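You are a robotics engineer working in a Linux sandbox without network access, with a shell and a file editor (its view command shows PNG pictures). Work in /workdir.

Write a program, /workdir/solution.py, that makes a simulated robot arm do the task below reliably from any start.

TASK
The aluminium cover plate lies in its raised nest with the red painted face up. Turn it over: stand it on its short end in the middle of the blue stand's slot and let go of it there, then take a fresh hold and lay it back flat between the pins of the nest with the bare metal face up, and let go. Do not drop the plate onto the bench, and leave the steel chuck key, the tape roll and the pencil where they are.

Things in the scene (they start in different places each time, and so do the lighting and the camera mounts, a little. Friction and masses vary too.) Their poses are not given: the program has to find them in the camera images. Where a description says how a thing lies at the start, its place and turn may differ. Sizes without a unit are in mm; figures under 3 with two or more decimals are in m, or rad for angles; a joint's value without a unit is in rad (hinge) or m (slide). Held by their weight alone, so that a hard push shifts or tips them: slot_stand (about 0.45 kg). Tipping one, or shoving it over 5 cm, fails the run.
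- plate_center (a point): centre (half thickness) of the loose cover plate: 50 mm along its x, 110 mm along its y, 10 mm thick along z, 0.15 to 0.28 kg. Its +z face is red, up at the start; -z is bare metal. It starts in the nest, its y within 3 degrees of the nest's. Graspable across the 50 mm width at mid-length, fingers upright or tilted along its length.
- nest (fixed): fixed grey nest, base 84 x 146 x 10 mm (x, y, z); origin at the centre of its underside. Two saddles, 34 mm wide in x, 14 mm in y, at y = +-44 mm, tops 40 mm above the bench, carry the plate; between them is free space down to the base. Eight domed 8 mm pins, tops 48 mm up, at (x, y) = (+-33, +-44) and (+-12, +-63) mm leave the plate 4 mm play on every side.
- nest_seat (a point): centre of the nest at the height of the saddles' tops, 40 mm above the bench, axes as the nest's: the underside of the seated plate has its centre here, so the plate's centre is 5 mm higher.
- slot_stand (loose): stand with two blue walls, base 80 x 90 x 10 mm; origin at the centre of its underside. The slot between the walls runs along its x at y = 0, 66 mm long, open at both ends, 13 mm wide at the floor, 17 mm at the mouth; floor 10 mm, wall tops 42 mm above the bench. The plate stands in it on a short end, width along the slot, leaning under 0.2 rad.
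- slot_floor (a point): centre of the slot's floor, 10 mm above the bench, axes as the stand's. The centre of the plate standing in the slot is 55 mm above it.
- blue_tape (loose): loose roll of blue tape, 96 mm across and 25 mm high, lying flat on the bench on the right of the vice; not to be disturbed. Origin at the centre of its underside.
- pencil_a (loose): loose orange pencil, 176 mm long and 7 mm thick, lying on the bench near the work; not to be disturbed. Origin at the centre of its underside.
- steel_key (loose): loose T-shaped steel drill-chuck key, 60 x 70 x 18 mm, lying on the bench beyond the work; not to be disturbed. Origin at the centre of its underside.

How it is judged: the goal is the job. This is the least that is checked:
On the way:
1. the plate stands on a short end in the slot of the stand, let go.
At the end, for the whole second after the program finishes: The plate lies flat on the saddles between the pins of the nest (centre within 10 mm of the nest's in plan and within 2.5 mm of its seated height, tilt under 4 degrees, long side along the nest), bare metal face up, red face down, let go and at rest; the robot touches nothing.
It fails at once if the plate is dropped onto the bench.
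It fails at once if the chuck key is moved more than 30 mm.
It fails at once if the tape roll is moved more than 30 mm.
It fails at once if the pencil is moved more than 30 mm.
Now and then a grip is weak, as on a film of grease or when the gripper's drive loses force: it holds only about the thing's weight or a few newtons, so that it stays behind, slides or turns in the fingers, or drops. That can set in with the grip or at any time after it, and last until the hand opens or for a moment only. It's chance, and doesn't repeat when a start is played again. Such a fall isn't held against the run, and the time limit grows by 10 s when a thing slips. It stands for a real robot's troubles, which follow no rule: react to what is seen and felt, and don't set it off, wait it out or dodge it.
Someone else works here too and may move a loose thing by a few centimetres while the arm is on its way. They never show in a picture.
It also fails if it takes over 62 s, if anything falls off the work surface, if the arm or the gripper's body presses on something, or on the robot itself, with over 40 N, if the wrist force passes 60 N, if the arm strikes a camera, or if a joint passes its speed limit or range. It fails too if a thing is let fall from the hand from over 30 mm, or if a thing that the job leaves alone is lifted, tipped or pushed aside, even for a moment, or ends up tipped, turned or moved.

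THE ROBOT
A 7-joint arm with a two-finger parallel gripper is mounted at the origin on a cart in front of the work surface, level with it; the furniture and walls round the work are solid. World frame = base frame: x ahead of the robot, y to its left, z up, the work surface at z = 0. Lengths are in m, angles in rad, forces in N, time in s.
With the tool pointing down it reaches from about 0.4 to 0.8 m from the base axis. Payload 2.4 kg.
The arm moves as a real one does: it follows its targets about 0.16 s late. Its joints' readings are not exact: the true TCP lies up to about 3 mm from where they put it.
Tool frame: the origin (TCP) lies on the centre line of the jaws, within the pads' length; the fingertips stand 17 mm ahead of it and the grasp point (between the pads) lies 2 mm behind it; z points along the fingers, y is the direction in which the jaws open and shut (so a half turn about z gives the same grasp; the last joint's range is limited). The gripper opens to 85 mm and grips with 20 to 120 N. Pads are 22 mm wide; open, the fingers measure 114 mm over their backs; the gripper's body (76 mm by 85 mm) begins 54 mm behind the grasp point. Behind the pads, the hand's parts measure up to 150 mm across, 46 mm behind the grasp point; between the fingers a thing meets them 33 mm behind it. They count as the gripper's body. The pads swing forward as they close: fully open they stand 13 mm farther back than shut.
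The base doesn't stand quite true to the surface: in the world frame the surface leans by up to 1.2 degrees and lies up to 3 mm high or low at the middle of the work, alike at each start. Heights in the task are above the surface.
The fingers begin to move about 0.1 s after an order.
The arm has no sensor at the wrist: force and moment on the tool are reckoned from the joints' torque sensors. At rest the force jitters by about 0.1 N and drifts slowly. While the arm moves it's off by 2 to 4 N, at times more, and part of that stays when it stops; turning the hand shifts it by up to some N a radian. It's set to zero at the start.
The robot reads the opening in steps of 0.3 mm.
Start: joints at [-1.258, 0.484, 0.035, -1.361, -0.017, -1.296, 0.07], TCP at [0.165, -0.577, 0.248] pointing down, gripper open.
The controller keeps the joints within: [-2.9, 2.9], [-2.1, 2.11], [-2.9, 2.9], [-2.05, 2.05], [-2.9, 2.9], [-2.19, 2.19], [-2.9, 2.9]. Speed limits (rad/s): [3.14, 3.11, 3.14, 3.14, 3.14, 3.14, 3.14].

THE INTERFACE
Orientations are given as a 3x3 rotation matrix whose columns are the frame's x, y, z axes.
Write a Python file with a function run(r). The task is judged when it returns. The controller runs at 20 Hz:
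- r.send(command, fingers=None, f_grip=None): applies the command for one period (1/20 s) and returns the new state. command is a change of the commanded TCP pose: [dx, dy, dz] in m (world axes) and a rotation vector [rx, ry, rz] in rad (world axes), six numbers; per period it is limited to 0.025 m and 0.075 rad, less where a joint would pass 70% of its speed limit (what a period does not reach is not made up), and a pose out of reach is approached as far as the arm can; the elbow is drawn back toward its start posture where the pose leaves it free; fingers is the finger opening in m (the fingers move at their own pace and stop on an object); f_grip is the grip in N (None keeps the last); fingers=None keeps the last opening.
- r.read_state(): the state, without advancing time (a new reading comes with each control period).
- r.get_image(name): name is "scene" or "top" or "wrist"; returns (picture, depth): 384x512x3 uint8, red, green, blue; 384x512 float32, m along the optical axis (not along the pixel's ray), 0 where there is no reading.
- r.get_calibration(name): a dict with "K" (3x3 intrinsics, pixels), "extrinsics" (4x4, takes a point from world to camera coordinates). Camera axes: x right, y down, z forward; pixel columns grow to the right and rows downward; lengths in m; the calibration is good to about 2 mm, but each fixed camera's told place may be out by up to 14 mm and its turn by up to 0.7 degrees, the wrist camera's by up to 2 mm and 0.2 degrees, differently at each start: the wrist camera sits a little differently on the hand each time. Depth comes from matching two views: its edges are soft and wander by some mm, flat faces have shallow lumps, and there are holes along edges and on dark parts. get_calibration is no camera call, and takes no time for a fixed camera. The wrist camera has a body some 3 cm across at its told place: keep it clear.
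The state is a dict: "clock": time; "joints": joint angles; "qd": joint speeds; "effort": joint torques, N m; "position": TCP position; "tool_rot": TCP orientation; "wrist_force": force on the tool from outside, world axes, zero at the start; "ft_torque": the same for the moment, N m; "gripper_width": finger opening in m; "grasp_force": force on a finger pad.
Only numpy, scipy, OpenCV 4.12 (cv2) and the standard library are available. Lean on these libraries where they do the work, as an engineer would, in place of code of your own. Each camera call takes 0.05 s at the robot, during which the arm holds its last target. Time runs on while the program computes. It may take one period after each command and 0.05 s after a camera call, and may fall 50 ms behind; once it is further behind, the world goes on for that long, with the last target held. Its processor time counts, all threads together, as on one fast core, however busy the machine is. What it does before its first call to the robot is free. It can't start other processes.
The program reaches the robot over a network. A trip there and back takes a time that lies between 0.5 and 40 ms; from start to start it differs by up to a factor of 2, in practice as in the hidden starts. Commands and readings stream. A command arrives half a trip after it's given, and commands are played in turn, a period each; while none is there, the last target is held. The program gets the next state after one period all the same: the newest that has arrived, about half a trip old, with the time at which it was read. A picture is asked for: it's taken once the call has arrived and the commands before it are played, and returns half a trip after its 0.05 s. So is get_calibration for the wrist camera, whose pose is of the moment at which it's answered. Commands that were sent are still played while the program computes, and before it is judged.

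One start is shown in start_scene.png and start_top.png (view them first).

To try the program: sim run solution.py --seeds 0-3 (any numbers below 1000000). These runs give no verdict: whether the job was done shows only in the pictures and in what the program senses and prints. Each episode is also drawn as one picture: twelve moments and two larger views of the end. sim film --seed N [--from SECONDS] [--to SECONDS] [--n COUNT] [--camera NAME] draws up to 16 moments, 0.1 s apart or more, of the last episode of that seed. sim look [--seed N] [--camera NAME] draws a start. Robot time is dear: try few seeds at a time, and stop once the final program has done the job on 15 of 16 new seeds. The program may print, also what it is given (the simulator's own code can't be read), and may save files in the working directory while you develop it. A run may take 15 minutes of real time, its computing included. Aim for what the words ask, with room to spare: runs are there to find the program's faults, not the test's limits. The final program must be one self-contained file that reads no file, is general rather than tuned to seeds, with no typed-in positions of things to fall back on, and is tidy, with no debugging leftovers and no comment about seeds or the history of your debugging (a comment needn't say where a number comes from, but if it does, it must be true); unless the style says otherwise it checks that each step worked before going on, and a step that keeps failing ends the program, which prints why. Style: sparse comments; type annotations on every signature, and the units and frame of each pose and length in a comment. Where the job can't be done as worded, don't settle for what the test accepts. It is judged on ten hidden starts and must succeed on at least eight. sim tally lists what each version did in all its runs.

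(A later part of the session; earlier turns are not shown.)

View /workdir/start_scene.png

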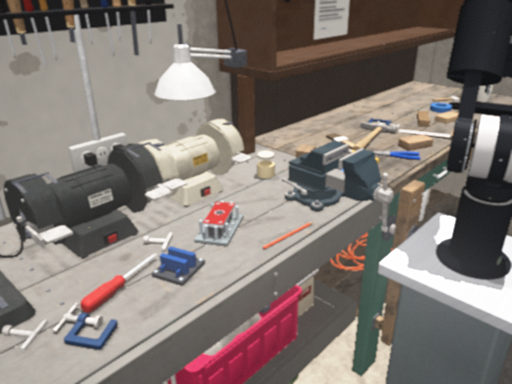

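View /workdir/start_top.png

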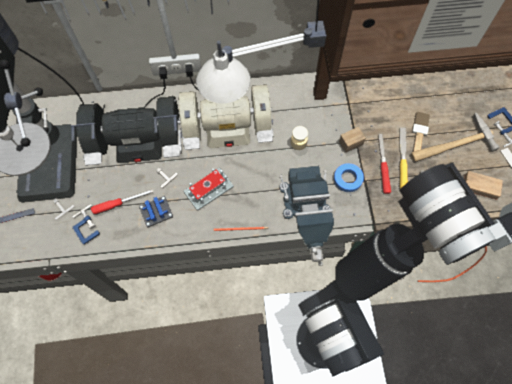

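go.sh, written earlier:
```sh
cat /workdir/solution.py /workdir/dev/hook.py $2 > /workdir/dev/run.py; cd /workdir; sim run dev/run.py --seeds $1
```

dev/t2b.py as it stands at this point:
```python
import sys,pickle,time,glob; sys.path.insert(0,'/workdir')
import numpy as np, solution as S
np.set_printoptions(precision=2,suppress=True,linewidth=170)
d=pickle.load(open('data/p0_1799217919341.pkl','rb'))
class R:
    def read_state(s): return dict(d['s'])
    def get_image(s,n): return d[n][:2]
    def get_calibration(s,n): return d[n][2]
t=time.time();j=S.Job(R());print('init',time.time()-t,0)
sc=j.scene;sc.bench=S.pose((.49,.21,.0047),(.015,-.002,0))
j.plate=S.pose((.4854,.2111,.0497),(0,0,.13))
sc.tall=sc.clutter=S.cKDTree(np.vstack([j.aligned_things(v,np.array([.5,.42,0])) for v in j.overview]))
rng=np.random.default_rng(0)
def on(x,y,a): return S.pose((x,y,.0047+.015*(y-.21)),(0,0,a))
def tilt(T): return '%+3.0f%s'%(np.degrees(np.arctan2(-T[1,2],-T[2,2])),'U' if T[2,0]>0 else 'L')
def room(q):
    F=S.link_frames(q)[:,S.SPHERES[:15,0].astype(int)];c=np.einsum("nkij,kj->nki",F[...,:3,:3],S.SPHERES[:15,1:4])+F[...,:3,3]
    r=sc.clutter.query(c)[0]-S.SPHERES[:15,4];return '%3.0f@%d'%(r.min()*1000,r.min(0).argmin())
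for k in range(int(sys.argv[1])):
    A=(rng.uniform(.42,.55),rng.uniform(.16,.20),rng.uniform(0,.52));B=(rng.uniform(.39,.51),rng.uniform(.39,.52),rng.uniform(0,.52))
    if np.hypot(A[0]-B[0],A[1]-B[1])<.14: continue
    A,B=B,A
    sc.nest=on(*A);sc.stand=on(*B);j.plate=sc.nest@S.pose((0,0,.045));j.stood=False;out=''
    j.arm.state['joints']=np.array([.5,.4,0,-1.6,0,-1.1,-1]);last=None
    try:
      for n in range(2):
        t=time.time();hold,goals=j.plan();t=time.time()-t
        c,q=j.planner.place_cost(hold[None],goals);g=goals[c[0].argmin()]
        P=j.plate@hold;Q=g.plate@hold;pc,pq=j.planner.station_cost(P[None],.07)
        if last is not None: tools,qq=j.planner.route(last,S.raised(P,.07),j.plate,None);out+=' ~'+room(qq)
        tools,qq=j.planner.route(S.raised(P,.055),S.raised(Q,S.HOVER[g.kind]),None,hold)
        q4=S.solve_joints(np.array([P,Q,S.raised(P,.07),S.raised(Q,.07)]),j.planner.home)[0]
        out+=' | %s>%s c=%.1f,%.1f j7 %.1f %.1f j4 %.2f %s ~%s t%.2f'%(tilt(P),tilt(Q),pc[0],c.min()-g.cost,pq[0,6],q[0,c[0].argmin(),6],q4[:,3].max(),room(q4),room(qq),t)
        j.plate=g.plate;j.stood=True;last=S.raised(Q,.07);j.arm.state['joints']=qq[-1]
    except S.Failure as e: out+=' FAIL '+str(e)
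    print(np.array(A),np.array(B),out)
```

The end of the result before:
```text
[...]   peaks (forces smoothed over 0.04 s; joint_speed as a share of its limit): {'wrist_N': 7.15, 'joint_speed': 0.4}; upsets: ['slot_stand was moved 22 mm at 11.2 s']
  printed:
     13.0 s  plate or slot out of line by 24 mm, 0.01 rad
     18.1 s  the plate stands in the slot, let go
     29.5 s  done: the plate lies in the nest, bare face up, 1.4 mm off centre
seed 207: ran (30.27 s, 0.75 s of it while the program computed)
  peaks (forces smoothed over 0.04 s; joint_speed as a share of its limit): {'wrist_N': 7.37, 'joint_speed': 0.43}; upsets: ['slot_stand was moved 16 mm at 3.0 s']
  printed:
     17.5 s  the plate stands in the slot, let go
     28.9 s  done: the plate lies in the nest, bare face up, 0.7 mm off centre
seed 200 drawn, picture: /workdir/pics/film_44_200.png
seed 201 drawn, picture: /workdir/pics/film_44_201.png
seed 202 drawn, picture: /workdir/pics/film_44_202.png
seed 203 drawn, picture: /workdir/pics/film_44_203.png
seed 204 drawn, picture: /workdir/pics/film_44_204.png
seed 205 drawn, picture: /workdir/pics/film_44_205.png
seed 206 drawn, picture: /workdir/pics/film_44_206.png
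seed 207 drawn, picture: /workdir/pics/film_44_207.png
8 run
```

```bash
cd /workdir; sh dev/go.sh 200 | grep -v " at \["; sh dev/go.sh 102 | grep -v " at \["; cat > dev/t15.py <<'E'
import pickle,glob,numpy as np
for f in sorted(glob.glob('data/r_*')):
    log,_=pickle.load(open(f,'rb'));g=np.array([l[0]['grasp_force'] for l in log]);w=np.array([l[0]['gripper_width'] for l in log]);t=np.array([l[0]['clock'] for l in log])
    h=g>0;h=h&np.roll(h,2)&np.roll(h,-2);k=h&(g<60);print(f,'min %.0f median %.0f'%(g[h].min(),np.median(g[h])),t[k].round(1)[:12],g[k].round()[:12])
E
python3 dev/t15.py
```

```text
seed 200: ran (30.26 s, 0.53 s of it while the program computed)
  peaks (forces smoothed over 0.04 s; joint_speed as a share of its limit): {'wrist_N': 7.58, 'joint_speed': 0.43}
  printed:
     17.1 s  the plate stands in the slot, let go
     28.8 s  done: the plate lies in the nest, bare face up, 0.4 mm off centre
    /workdir/data/r_220880879.pkl
seed 200 drawn, picture: /workdir/pics/film_45_200.png
1 run
seed 102: ran (30.25 s, 0.77 s of it while the program computed)
  peaks (forces smoothed over 0.04 s; joint_speed as a share of its limit): {'wrist_N': 7.04, 'joint_speed': 0.43}; upsets: ['slot_stand was moved 26 mm at 3.1 s']
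  printed:
     17.4 s  the plate stands in the slot, let go
     28.8 s  done: the plate lies in the nest, bare face up, 0.4 mm off centre
    /workdir/data/r_220917228.pkl
seed 102 drawn, picture: /workdir/pics/film_46_102.png
1 run
data/r_218907644.pkl min 72 median 72 [] []
data/r_218909267.pkl min 72 median 73 [] []
data/r_219004744.pkl min 72 median 74 [] []
data/r_219015140.pkl min 72 median 72 [] []
data/r_219016274.pkl min 72 median 73 [] []
data/r_219021123.pkl min 72 median 73 [] []
data/r_219067465.pkl min 72 median 73 [] []
data/r_219076003.pkl min 18 median 72 [23.3] [18.]
data/r_219414478.pkl min 73 median 73 [] []
data/r_219461155.pkl min 72 median 73 [] []
data/r_219502974.pkl min 72 median 73 [] []
data/r_219795656.pkl min 38 median 72 [38.2] [38.]
data/r_219853147.pkl min 23 median 73 [9.4 9.5 9.5 9.6 9.6] [57. 29. 26. 25. 23.]
data/r_219965781.pkl min 0 median 74 [23.1 23.2 29.  29.1 29.1 29.2 29.2 29.3 29.3] [0. 1. 4. 2. 2. 2. 2. 2. 2.]
data/r_220003508.pkl min 72 median 72 [] []
data/r_220062463.pkl min 71 median 72 [] []
data/r_220139222.pkl min 72 median 73 [] []
data/r_220186445.pkl min 72 median 72 [] []
data/r_220480399.pkl min 9 median 73 [20.1 20.2] [38.  9.]
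data/r_220880879.pkl min 72 median 73 [] []
data/r_220917228.pkl min 69 median 72 [] []
```

```bash
cd /workdir; sim run solution.py --seeds 208-215; python3 - <<'E'
import cv2,glob,numpy as np
ims=[]
for s in range(200,216):
    f=sorted(glob.glob('/workdir/pics/film_*_%d.png'%s),key=lambda f:int(f.split('_')[1]))[0]
    im=cv2.imread(f);w=im[675:,:600][:330,130:470];t=im[675:,600:][170:335,150:400]
    o=np.vstack([cv2.resize(w,(340,330)),cv2.resize(t,(340,224))]);cv2.putText(o,str(s),(5,25),0,.8,(0,255,255),2);ims.append(o)
ims+=[0*o]*2
cv2.imwrite('/workdir/pics/a.png',np.vstack([np.hstack(ims[i:i+6]) for i in (0,6,12)]))
E
```

View /workdir/pics/a.png

```text
seed 208: ran (19.52 s, 0.56 s of it while the program computed)
  peaks (forces smoothed over 0.04 s; joint_speed as a share of its limit): {'wrist_N': 8.0, 'joint_speed': 0.39}
  printed:
     18.1 s  the plate stands in the slot, let go
     18.1 s  stopped: there is no clear hold on the plate as it lies
seed 209: ran (29.57 s, 0.79 s of it while the program computed)
  peaks (forces smoothed over 0.04 s; joint_speed as a share of its limit): {'wrist_N': 9.33, 'joint_speed': 0.44}
  printed:
     16.6 s  the plate stands in the slot, let go
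     28.2 s  done: the plate lies in the nest, bare face up, 0.4 mm off centre
seed 210: ran (28.41 s, 0.58 s of it while the program computed)
  peaks (forces smoothed over 0.04 s; joint_speed as a share of its limit): {'wrist_N': 8.16, 'joint_speed': 0.44}; upsets: ['slot_stand was moved 23 mm at 2.8 s']
  printed:
     15.9 s  the plate stands in the slot, let go
     27.1 s  done: the plate lies in the nest, bare face up, 1.4 mm off centre
seed 211: ran (31.14 s, 0.57 s of it while the program computed)
  peaks (forces smoothed over 0.04 s; joint_speed as a share of its limit): {'wrist_N': 9.09, 'joint_speed': 0.4}; upsets: ['slot_stand was moved 22 mm at 3.3 s']
  printed:
     17.2 s  the plate stands in the slot, let go
     29.8 s  done: the plate lies in the nest, bare face up, 0.6 mm off centre
seed 212: ran (28.96 s, 0.48 s of it while the program computed)
  peaks (forces smoothed over 0.04 s; joint_speed as a share of its limit): {'wrist_N': 6.3, 'joint_speed': 0.44}
  printed:
     16.1 s  the plate stands in the slot, let go
     27.6 s  done: the plate lies in the nest, bare face up, 0.4 mm off centre
seed 213: ran (29.54 s, 0.68 s of it while the program computed)
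  peaks (forces smoothed over 0.04 s; joint_speed as a share of its limit): {'wrist_N': 8.17, 'joint_speed': 0.46}
  printed:
     16.4 s  the plate stands in the slot, let go
     28.2 s  done: the plate lies in the nest, bare face up, 1.5 mm off centre
seed 214: ran (36.81 s, 1.33 s of it while the program computed)
  peaks (forces smoothed over 0.04 s; joint_speed as a share of its limit): {'wrist_N': 7.6, 'joint_speed': 0.46}; upsets: ['slot_stand was moved 24 mm at 3.3 s']
  printed:
     10.1 s  the plate slipped out of the fingers
     22.7 s  the plate stands in the slot, let go
     35.5 s  done: the plate lies in the nest, bare face up, 0.5 mm off centre
seed 215: ran (35.4 s, 1.02 s of it while the program computed)
  peaks (forces smoothed over 0.04 s; joint_speed as a share of its limit): {'wrist_N': 6.65, 'joint_speed': 0.41}; upsets: ['slot_stand was moved 25 mm at 3.0 s']
  printed:
      9.9 s  the plate slipped out of the fingers
     22.4 s  the plate stands in the slot, let go
     34.0 s  done: the plate lies in the nest, bare face up, 0.3 mm off centre
seed 208 drawn, picture: /workdir/pics/film_54_208.png
seed 209 drawn, picture: /workdir/pics/film_54_209.png
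seed 210 drawn, picture: /workdir/pics/film_54_210.png
seed 211 drawn, picture: /workdir/pics/film_54_211.png
seed 212 drawn, picture: /workdir/pics/film_54_212.png
seed 213 drawn, picture: /workdir/pics/film_54_213.png
seed 214 drawn, picture: /workdir/pics/film_54_214.png
seed 215 drawn, picture: /workdir/pics/film_54_215.png
8 run
```

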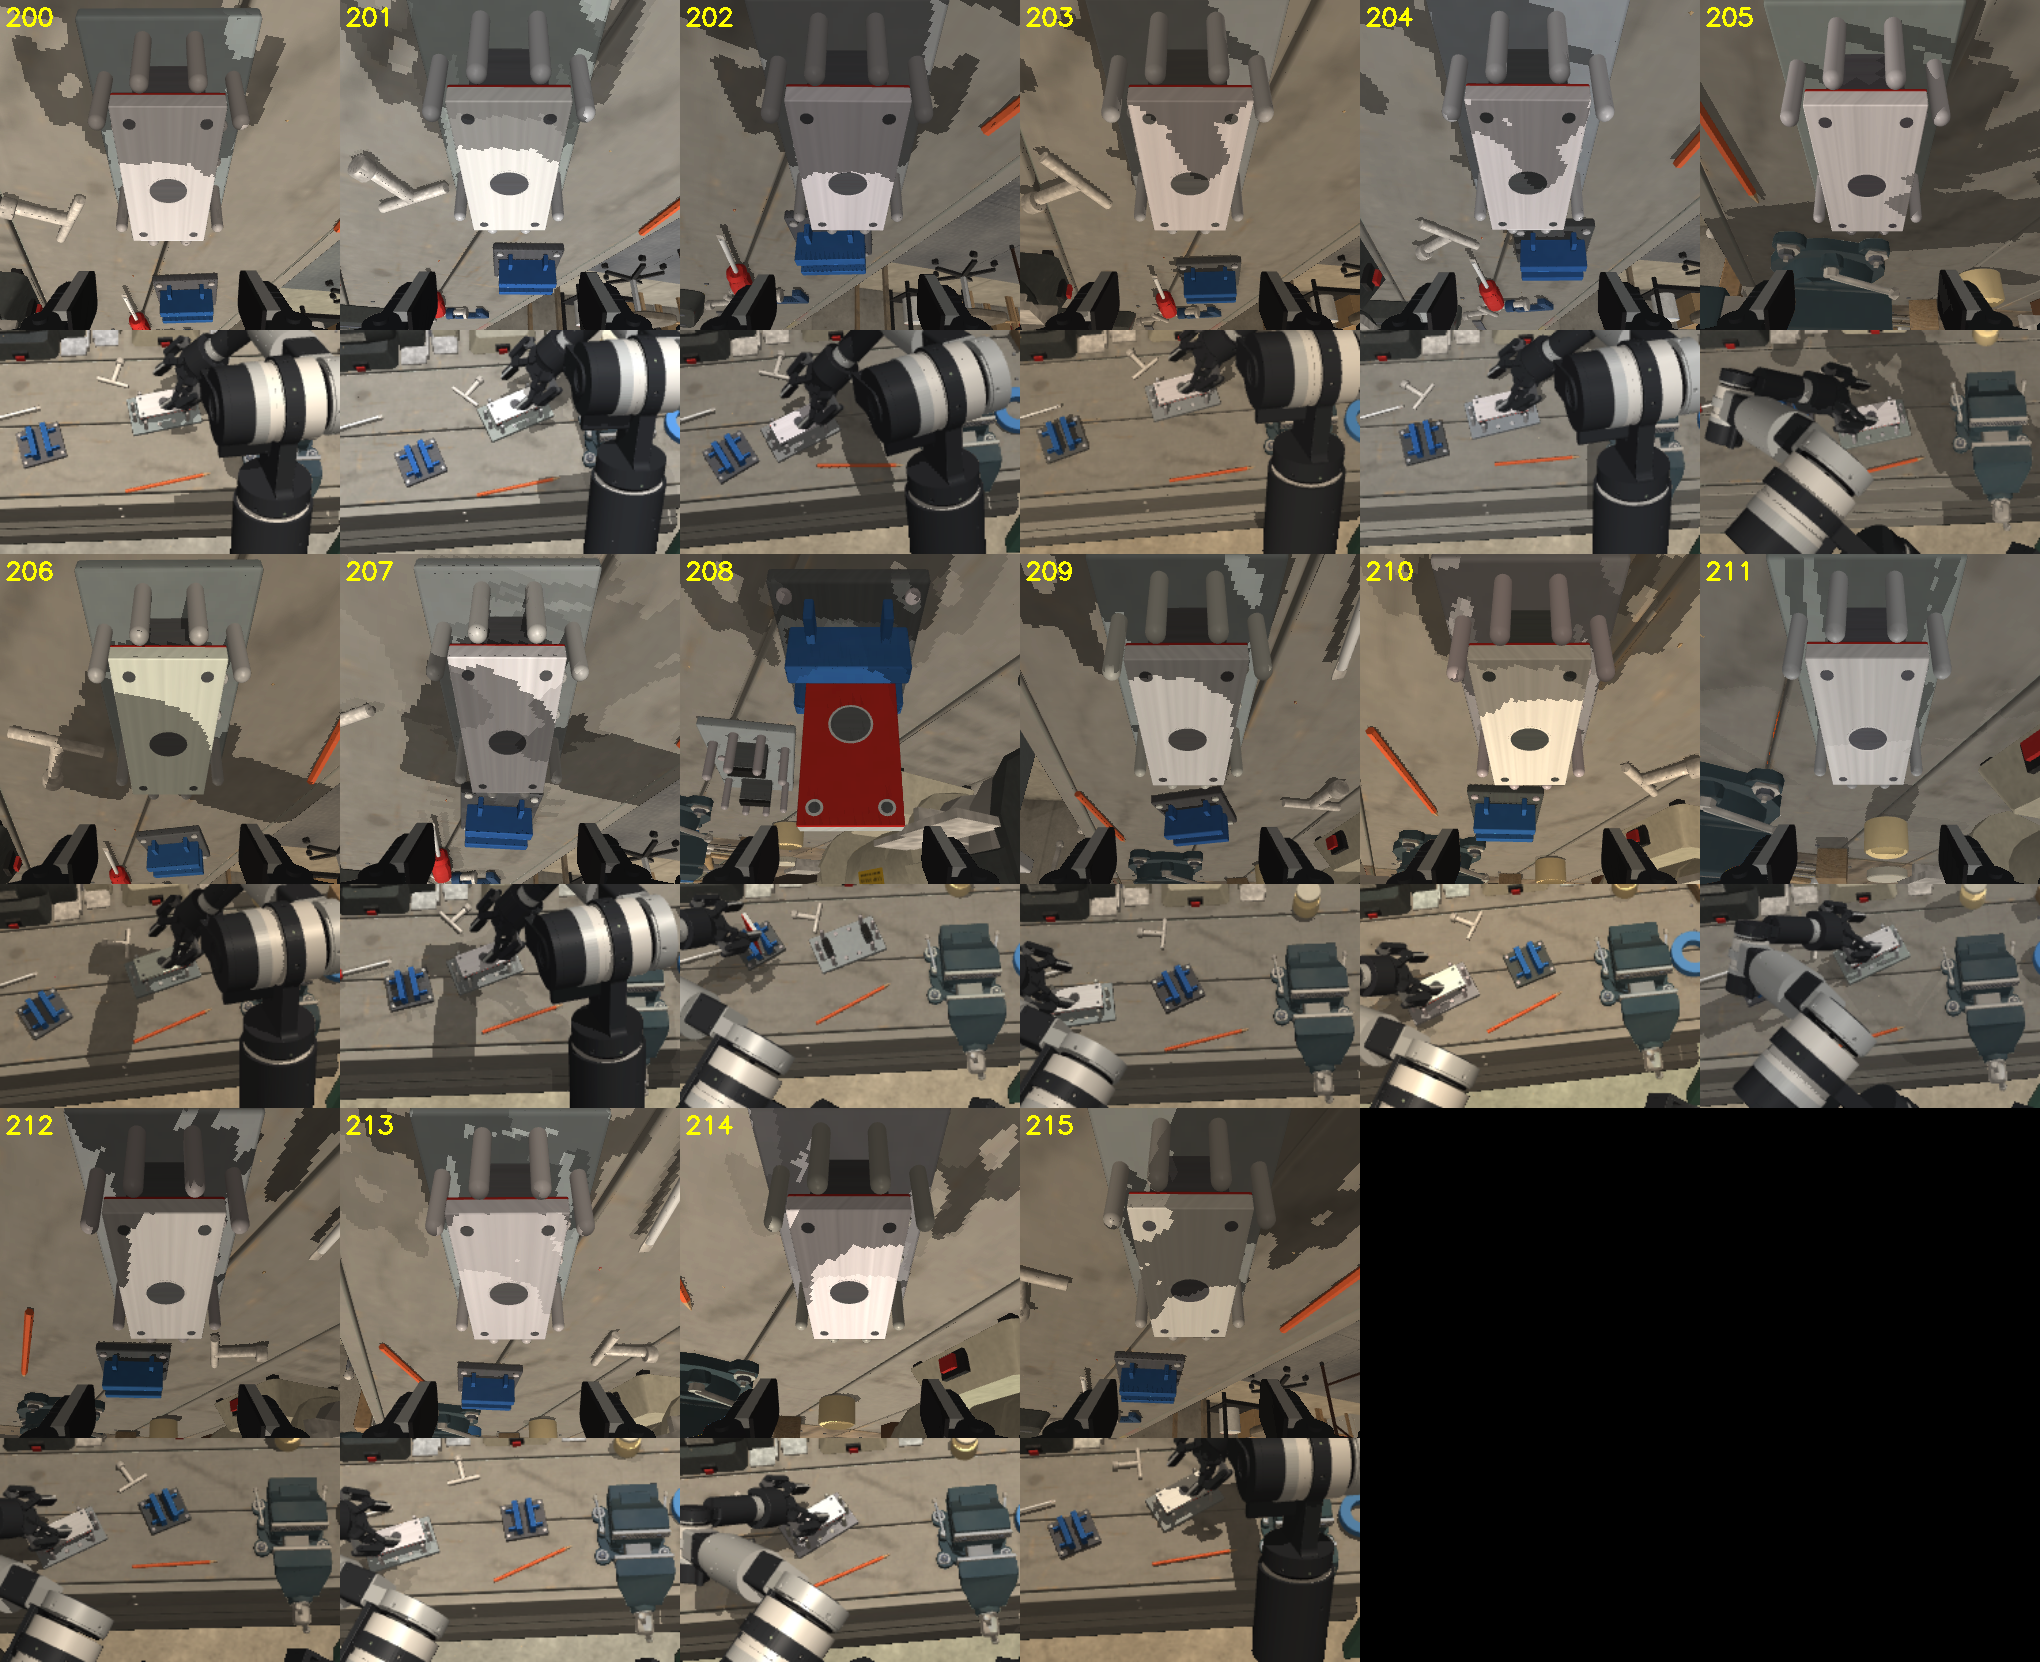

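```bash
cd /workdir; cat > dev/t16.py <<'E'
exec(open('/workdir/dev/t2b.py').read().split("for k in range(int")[0])
sc.nest=on(.53,.25,.3)
for x in (.5,.52,.54,.56):
  for y in (.38,.41,.44):
    o=''
    for a in (.3,.4,.5,.6):
        sc.stand=on(x,y,a);last=[S.Goal('nest',p,0) for p in sc.places('nest')]
        o+=' | '+' '.join('%5.1f'%j.planner.choose_hold(p,last,np.zeros(7))[1] for p in sc.places('slot')[:2])
    print(x,y,o)
sc.stand=on(.54,.41,.5);p=sc.places('slot')[0]
for side in(1,-1):
  for t in (30,35,40,45,50,55,60,65):
    b=sc.stand[:3,1]*side;tz=-(np.sin(np.radians(t))*b+np.cos(np.radians(t))*np.array([0,0,1]));ty=sc.stand[:3,0];tx=np.cross(ty,tz)
    if tx[2]<0: tx,ty=-tx,-ty
    T=np.eye(4);T[:3,:3]=np.c_[tx,ty,tz];T[:3,3]=p[:3,3];q,ok=S.solve_joints(np.array([T,S.raised(T,.035),S.raised(T,.07)]),j.planner.home)
    print(side*t,ok,[room(q[i:i+1]) for i in range(3)],q[:,3])
E
python3 dev/t16.py
```

View /workdir/pics/film_54_208.png

```text
init 0.10629916191101074 0
0.5 0.38  |   2.1   2.4 |   2.1   3.0 |   2.0   4.0 |   2.0   6.6
0.5 0.41  |   2.1   1.8 |   2.1   2.7 |   2.0   3.6 |   2.0   5.1
0.5 0.44  |   2.1   1.8 |   2.1   1.9 |   2.0   2.6 |   2.0   3.6
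0.52 0.38  |   2.1   3.4 |   2.1   4.9 |   2.0   8.4 |   2.0  13.1
0.52 0.41  |   2.1   4.5 |   2.0   6.5 |   2.0   9.1 |   2.0  10.0
0.52 0.44  |   2.1   4.2 |   2.0   4.7 |   2.0   4.8 |   2.0   5.7
0.54 0.38  |   2.1  12.1 |   2.0   inf |   2.0   inf |   2.0   inf
0.54 0.41  |   2.1   inf |   2.0   inf |   2.0   inf |   2.0   inf
0.54 0.44  |   2.0   inf |   2.0   inf |   2.0  13.1 |   2.0  13.6
0.56 0.38  |   2.4   inf |   2.0   inf |   2.0   inf |   2.0   inf
0.56 0.41  |   2.0   inf |   2.0   inf |   2.0   inf |   2.0   inf
0.56 0.44  |   2.0   inf |   2.0   inf |   2.0   inf |   2.0   inf
30 [ True  True  True] [' 68@13', ' 83@13', ' 94@13'] [-1.15 -1.14 -1.11]
35 [ True  True  True] [' 72@13', ' 86@13', ' 97@13'] [-1.12 -1.11 -1.08]
40 [ True  True  True] [' 75@13', ' 88@13', '100@13'] [-1.09 -1.08 -1.06]
45 [ True  True  True] [' 79@13', ' 90@13', '102@13'] [-1.06 -1.05 -1.03]
50 [ True  True  True] [' 83@13', ' 92@13', '105@13'] [-1.02 -1.02 -1.  ]
55 [ True  True  True] [' 86@13', ' 94@13', '107@13'] [-0.98 -0.98 -0.98]
60 [ True  True  True] [' 90@13', ' 95@13', '109@13'] [-0.94 -0.95 -0.95]
65 [ True  True  True] [' 92@13', ' 96@13', '108@13'] [-0.9  -0.91 -0.92]
-30 [ True  True  True] [' 22@13', ' 38@5', ' 47@13'] [-1.31 -1.29 -1.27]
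-35 [ True  True  True] [' 13@5', ' 15@5', ' 32@5'] [-1.31 -1.29 -1.27]
-40 [ True  True  True] ['  1@5', ' -4@5', ' 10@5'] [-1.3  -1.29 -1.27]
-45 [ True  True  True] [' -6@5', '-17@5', ' -7@5'] [-1.3  -1.29 -1.27]
-50 [ True  True  True] ['-16@6', '-22@6', '-25@5'] [-1.29 -1.28 -1.27]
-55 [ True  True  True] ['-26@7', '-33@6', '-30@5'] [-1.28 -1.28 -1.27]
-60 [ True  True  True] ['-33@7', '-35@7', '-37@6'] [-1.26 -1.27 -1.26]
-65 [ True  True  True] ['-22@7', '-31@7', '-36@7'] [-1.25 -1.25 -1.26]
```

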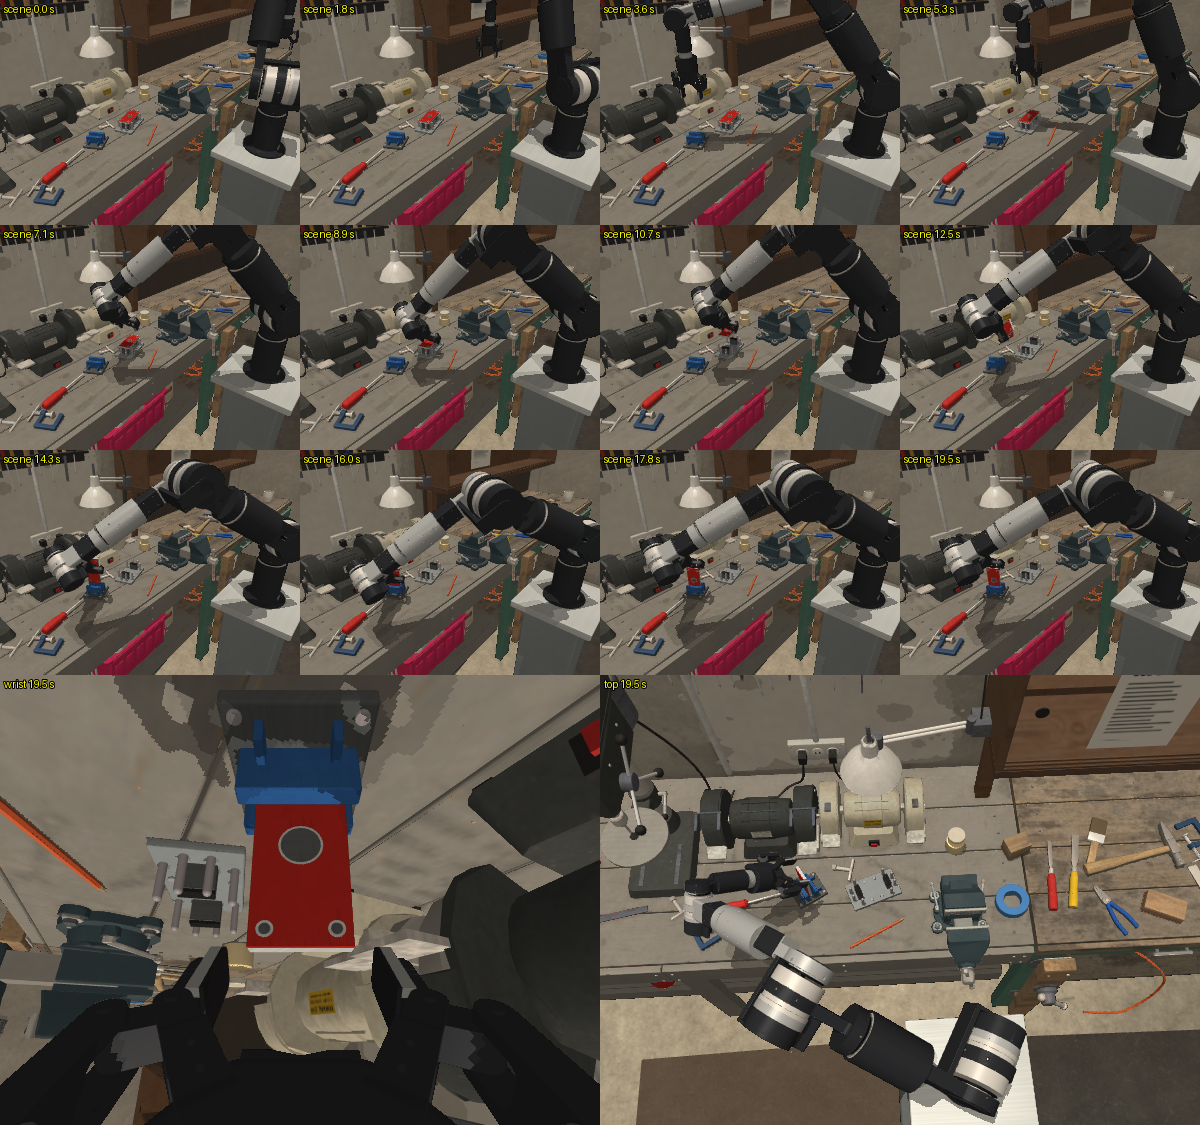

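```bash
cd /workdir; python3 - <<'E'
import ast,re
src=open('solution.py').read();t=ast.parse(src)
for n in ast.walk(t):
    if isinstance(n,ast.FunctionDef):
        if n.returns is None or any(a.annotation is None and a.arg!='self' for a in n.args.args): print('unannotated',n.name)
        if len(re.findall(r'\b%s\b'%n.name,src))<2 and n.name not in('run','__init__'): print('unused',n.name)
print(len(src.splitlines()),max(map(len,src.splitlines())),re.findall(r'seed|pickle|open\(|debug',src))
E
sim tally | tail -25; rm -rf __pycache__ dev/__pycache__
```

```text
974 113 []
versions 1-6: 19 runs
version 7, dev/run_9.py: 1 runs, on seeds 9; peak wrist force 11 N, highest fall 30 mm, largest shift of a thing to be left alone 0 mm
version 8, dev/run_5.py: 1 runs, on seeds 5; peak wrist force 18 N, highest fall 33 mm, largest shift of a thing to be left alone 7 mm
version 9, dev/run_10.py: 1 runs, on seeds 10; peak wrist force 10 N, highest fall 20 mm, largest shift of a thing to be left alone 0 mm
version 10, dev/run_11.py: 1 runs, on seeds 11; peak wrist force 7 N, highest fall 0 mm, largest shift of a thing to be left alone 0 mm
version 11, dev/run_12.py: 1 runs, on seeds 12; peak wrist force 10 N, highest fall 12 mm, largest shift of a thing to be left alone 0 mm
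version 12, dev/run_2.py: 1 runs, on seeds 2; peak wrist force 9 N, highest fall 38 mm, largest shift of a thing to be left alone 12 mm
version 13, dev/run_13.py: 1 runs, on seeds 13; peak wrist force 13 N, highest fall 65 mm, largest shift of a thing to be left alone 3 mm
version 14, dev/run_14.py: 1 runs, on seeds 14; peak wrist force 8 N, highest fall 29 mm, largest shift of a thing to be left alone 0 mm
version 15, solution.py: 8 runs, on seeds 100-107; peak wrist force 10 N, highest fall 0 mm, largest shift of a thing to be left alone 0 mm
version 16, dev/run.py: 1 runs, on seeds 101; peak wrist force 8 N, highest fall 0 mm, largest shift of a thing to be left alone 0 mm
version 17, solution.py as it stands: 16 runs, on seeds 200-215; peak wrist force 10 N, highest fall 0 mm, largest shift of a thing to be left alone 0 mm
version 18, dev/run.py: 2 runs, on seeds 102,200; peak wrist force 8 N, highest fall 0 mm, largest shift of a thing to be left alone 0 mm
```

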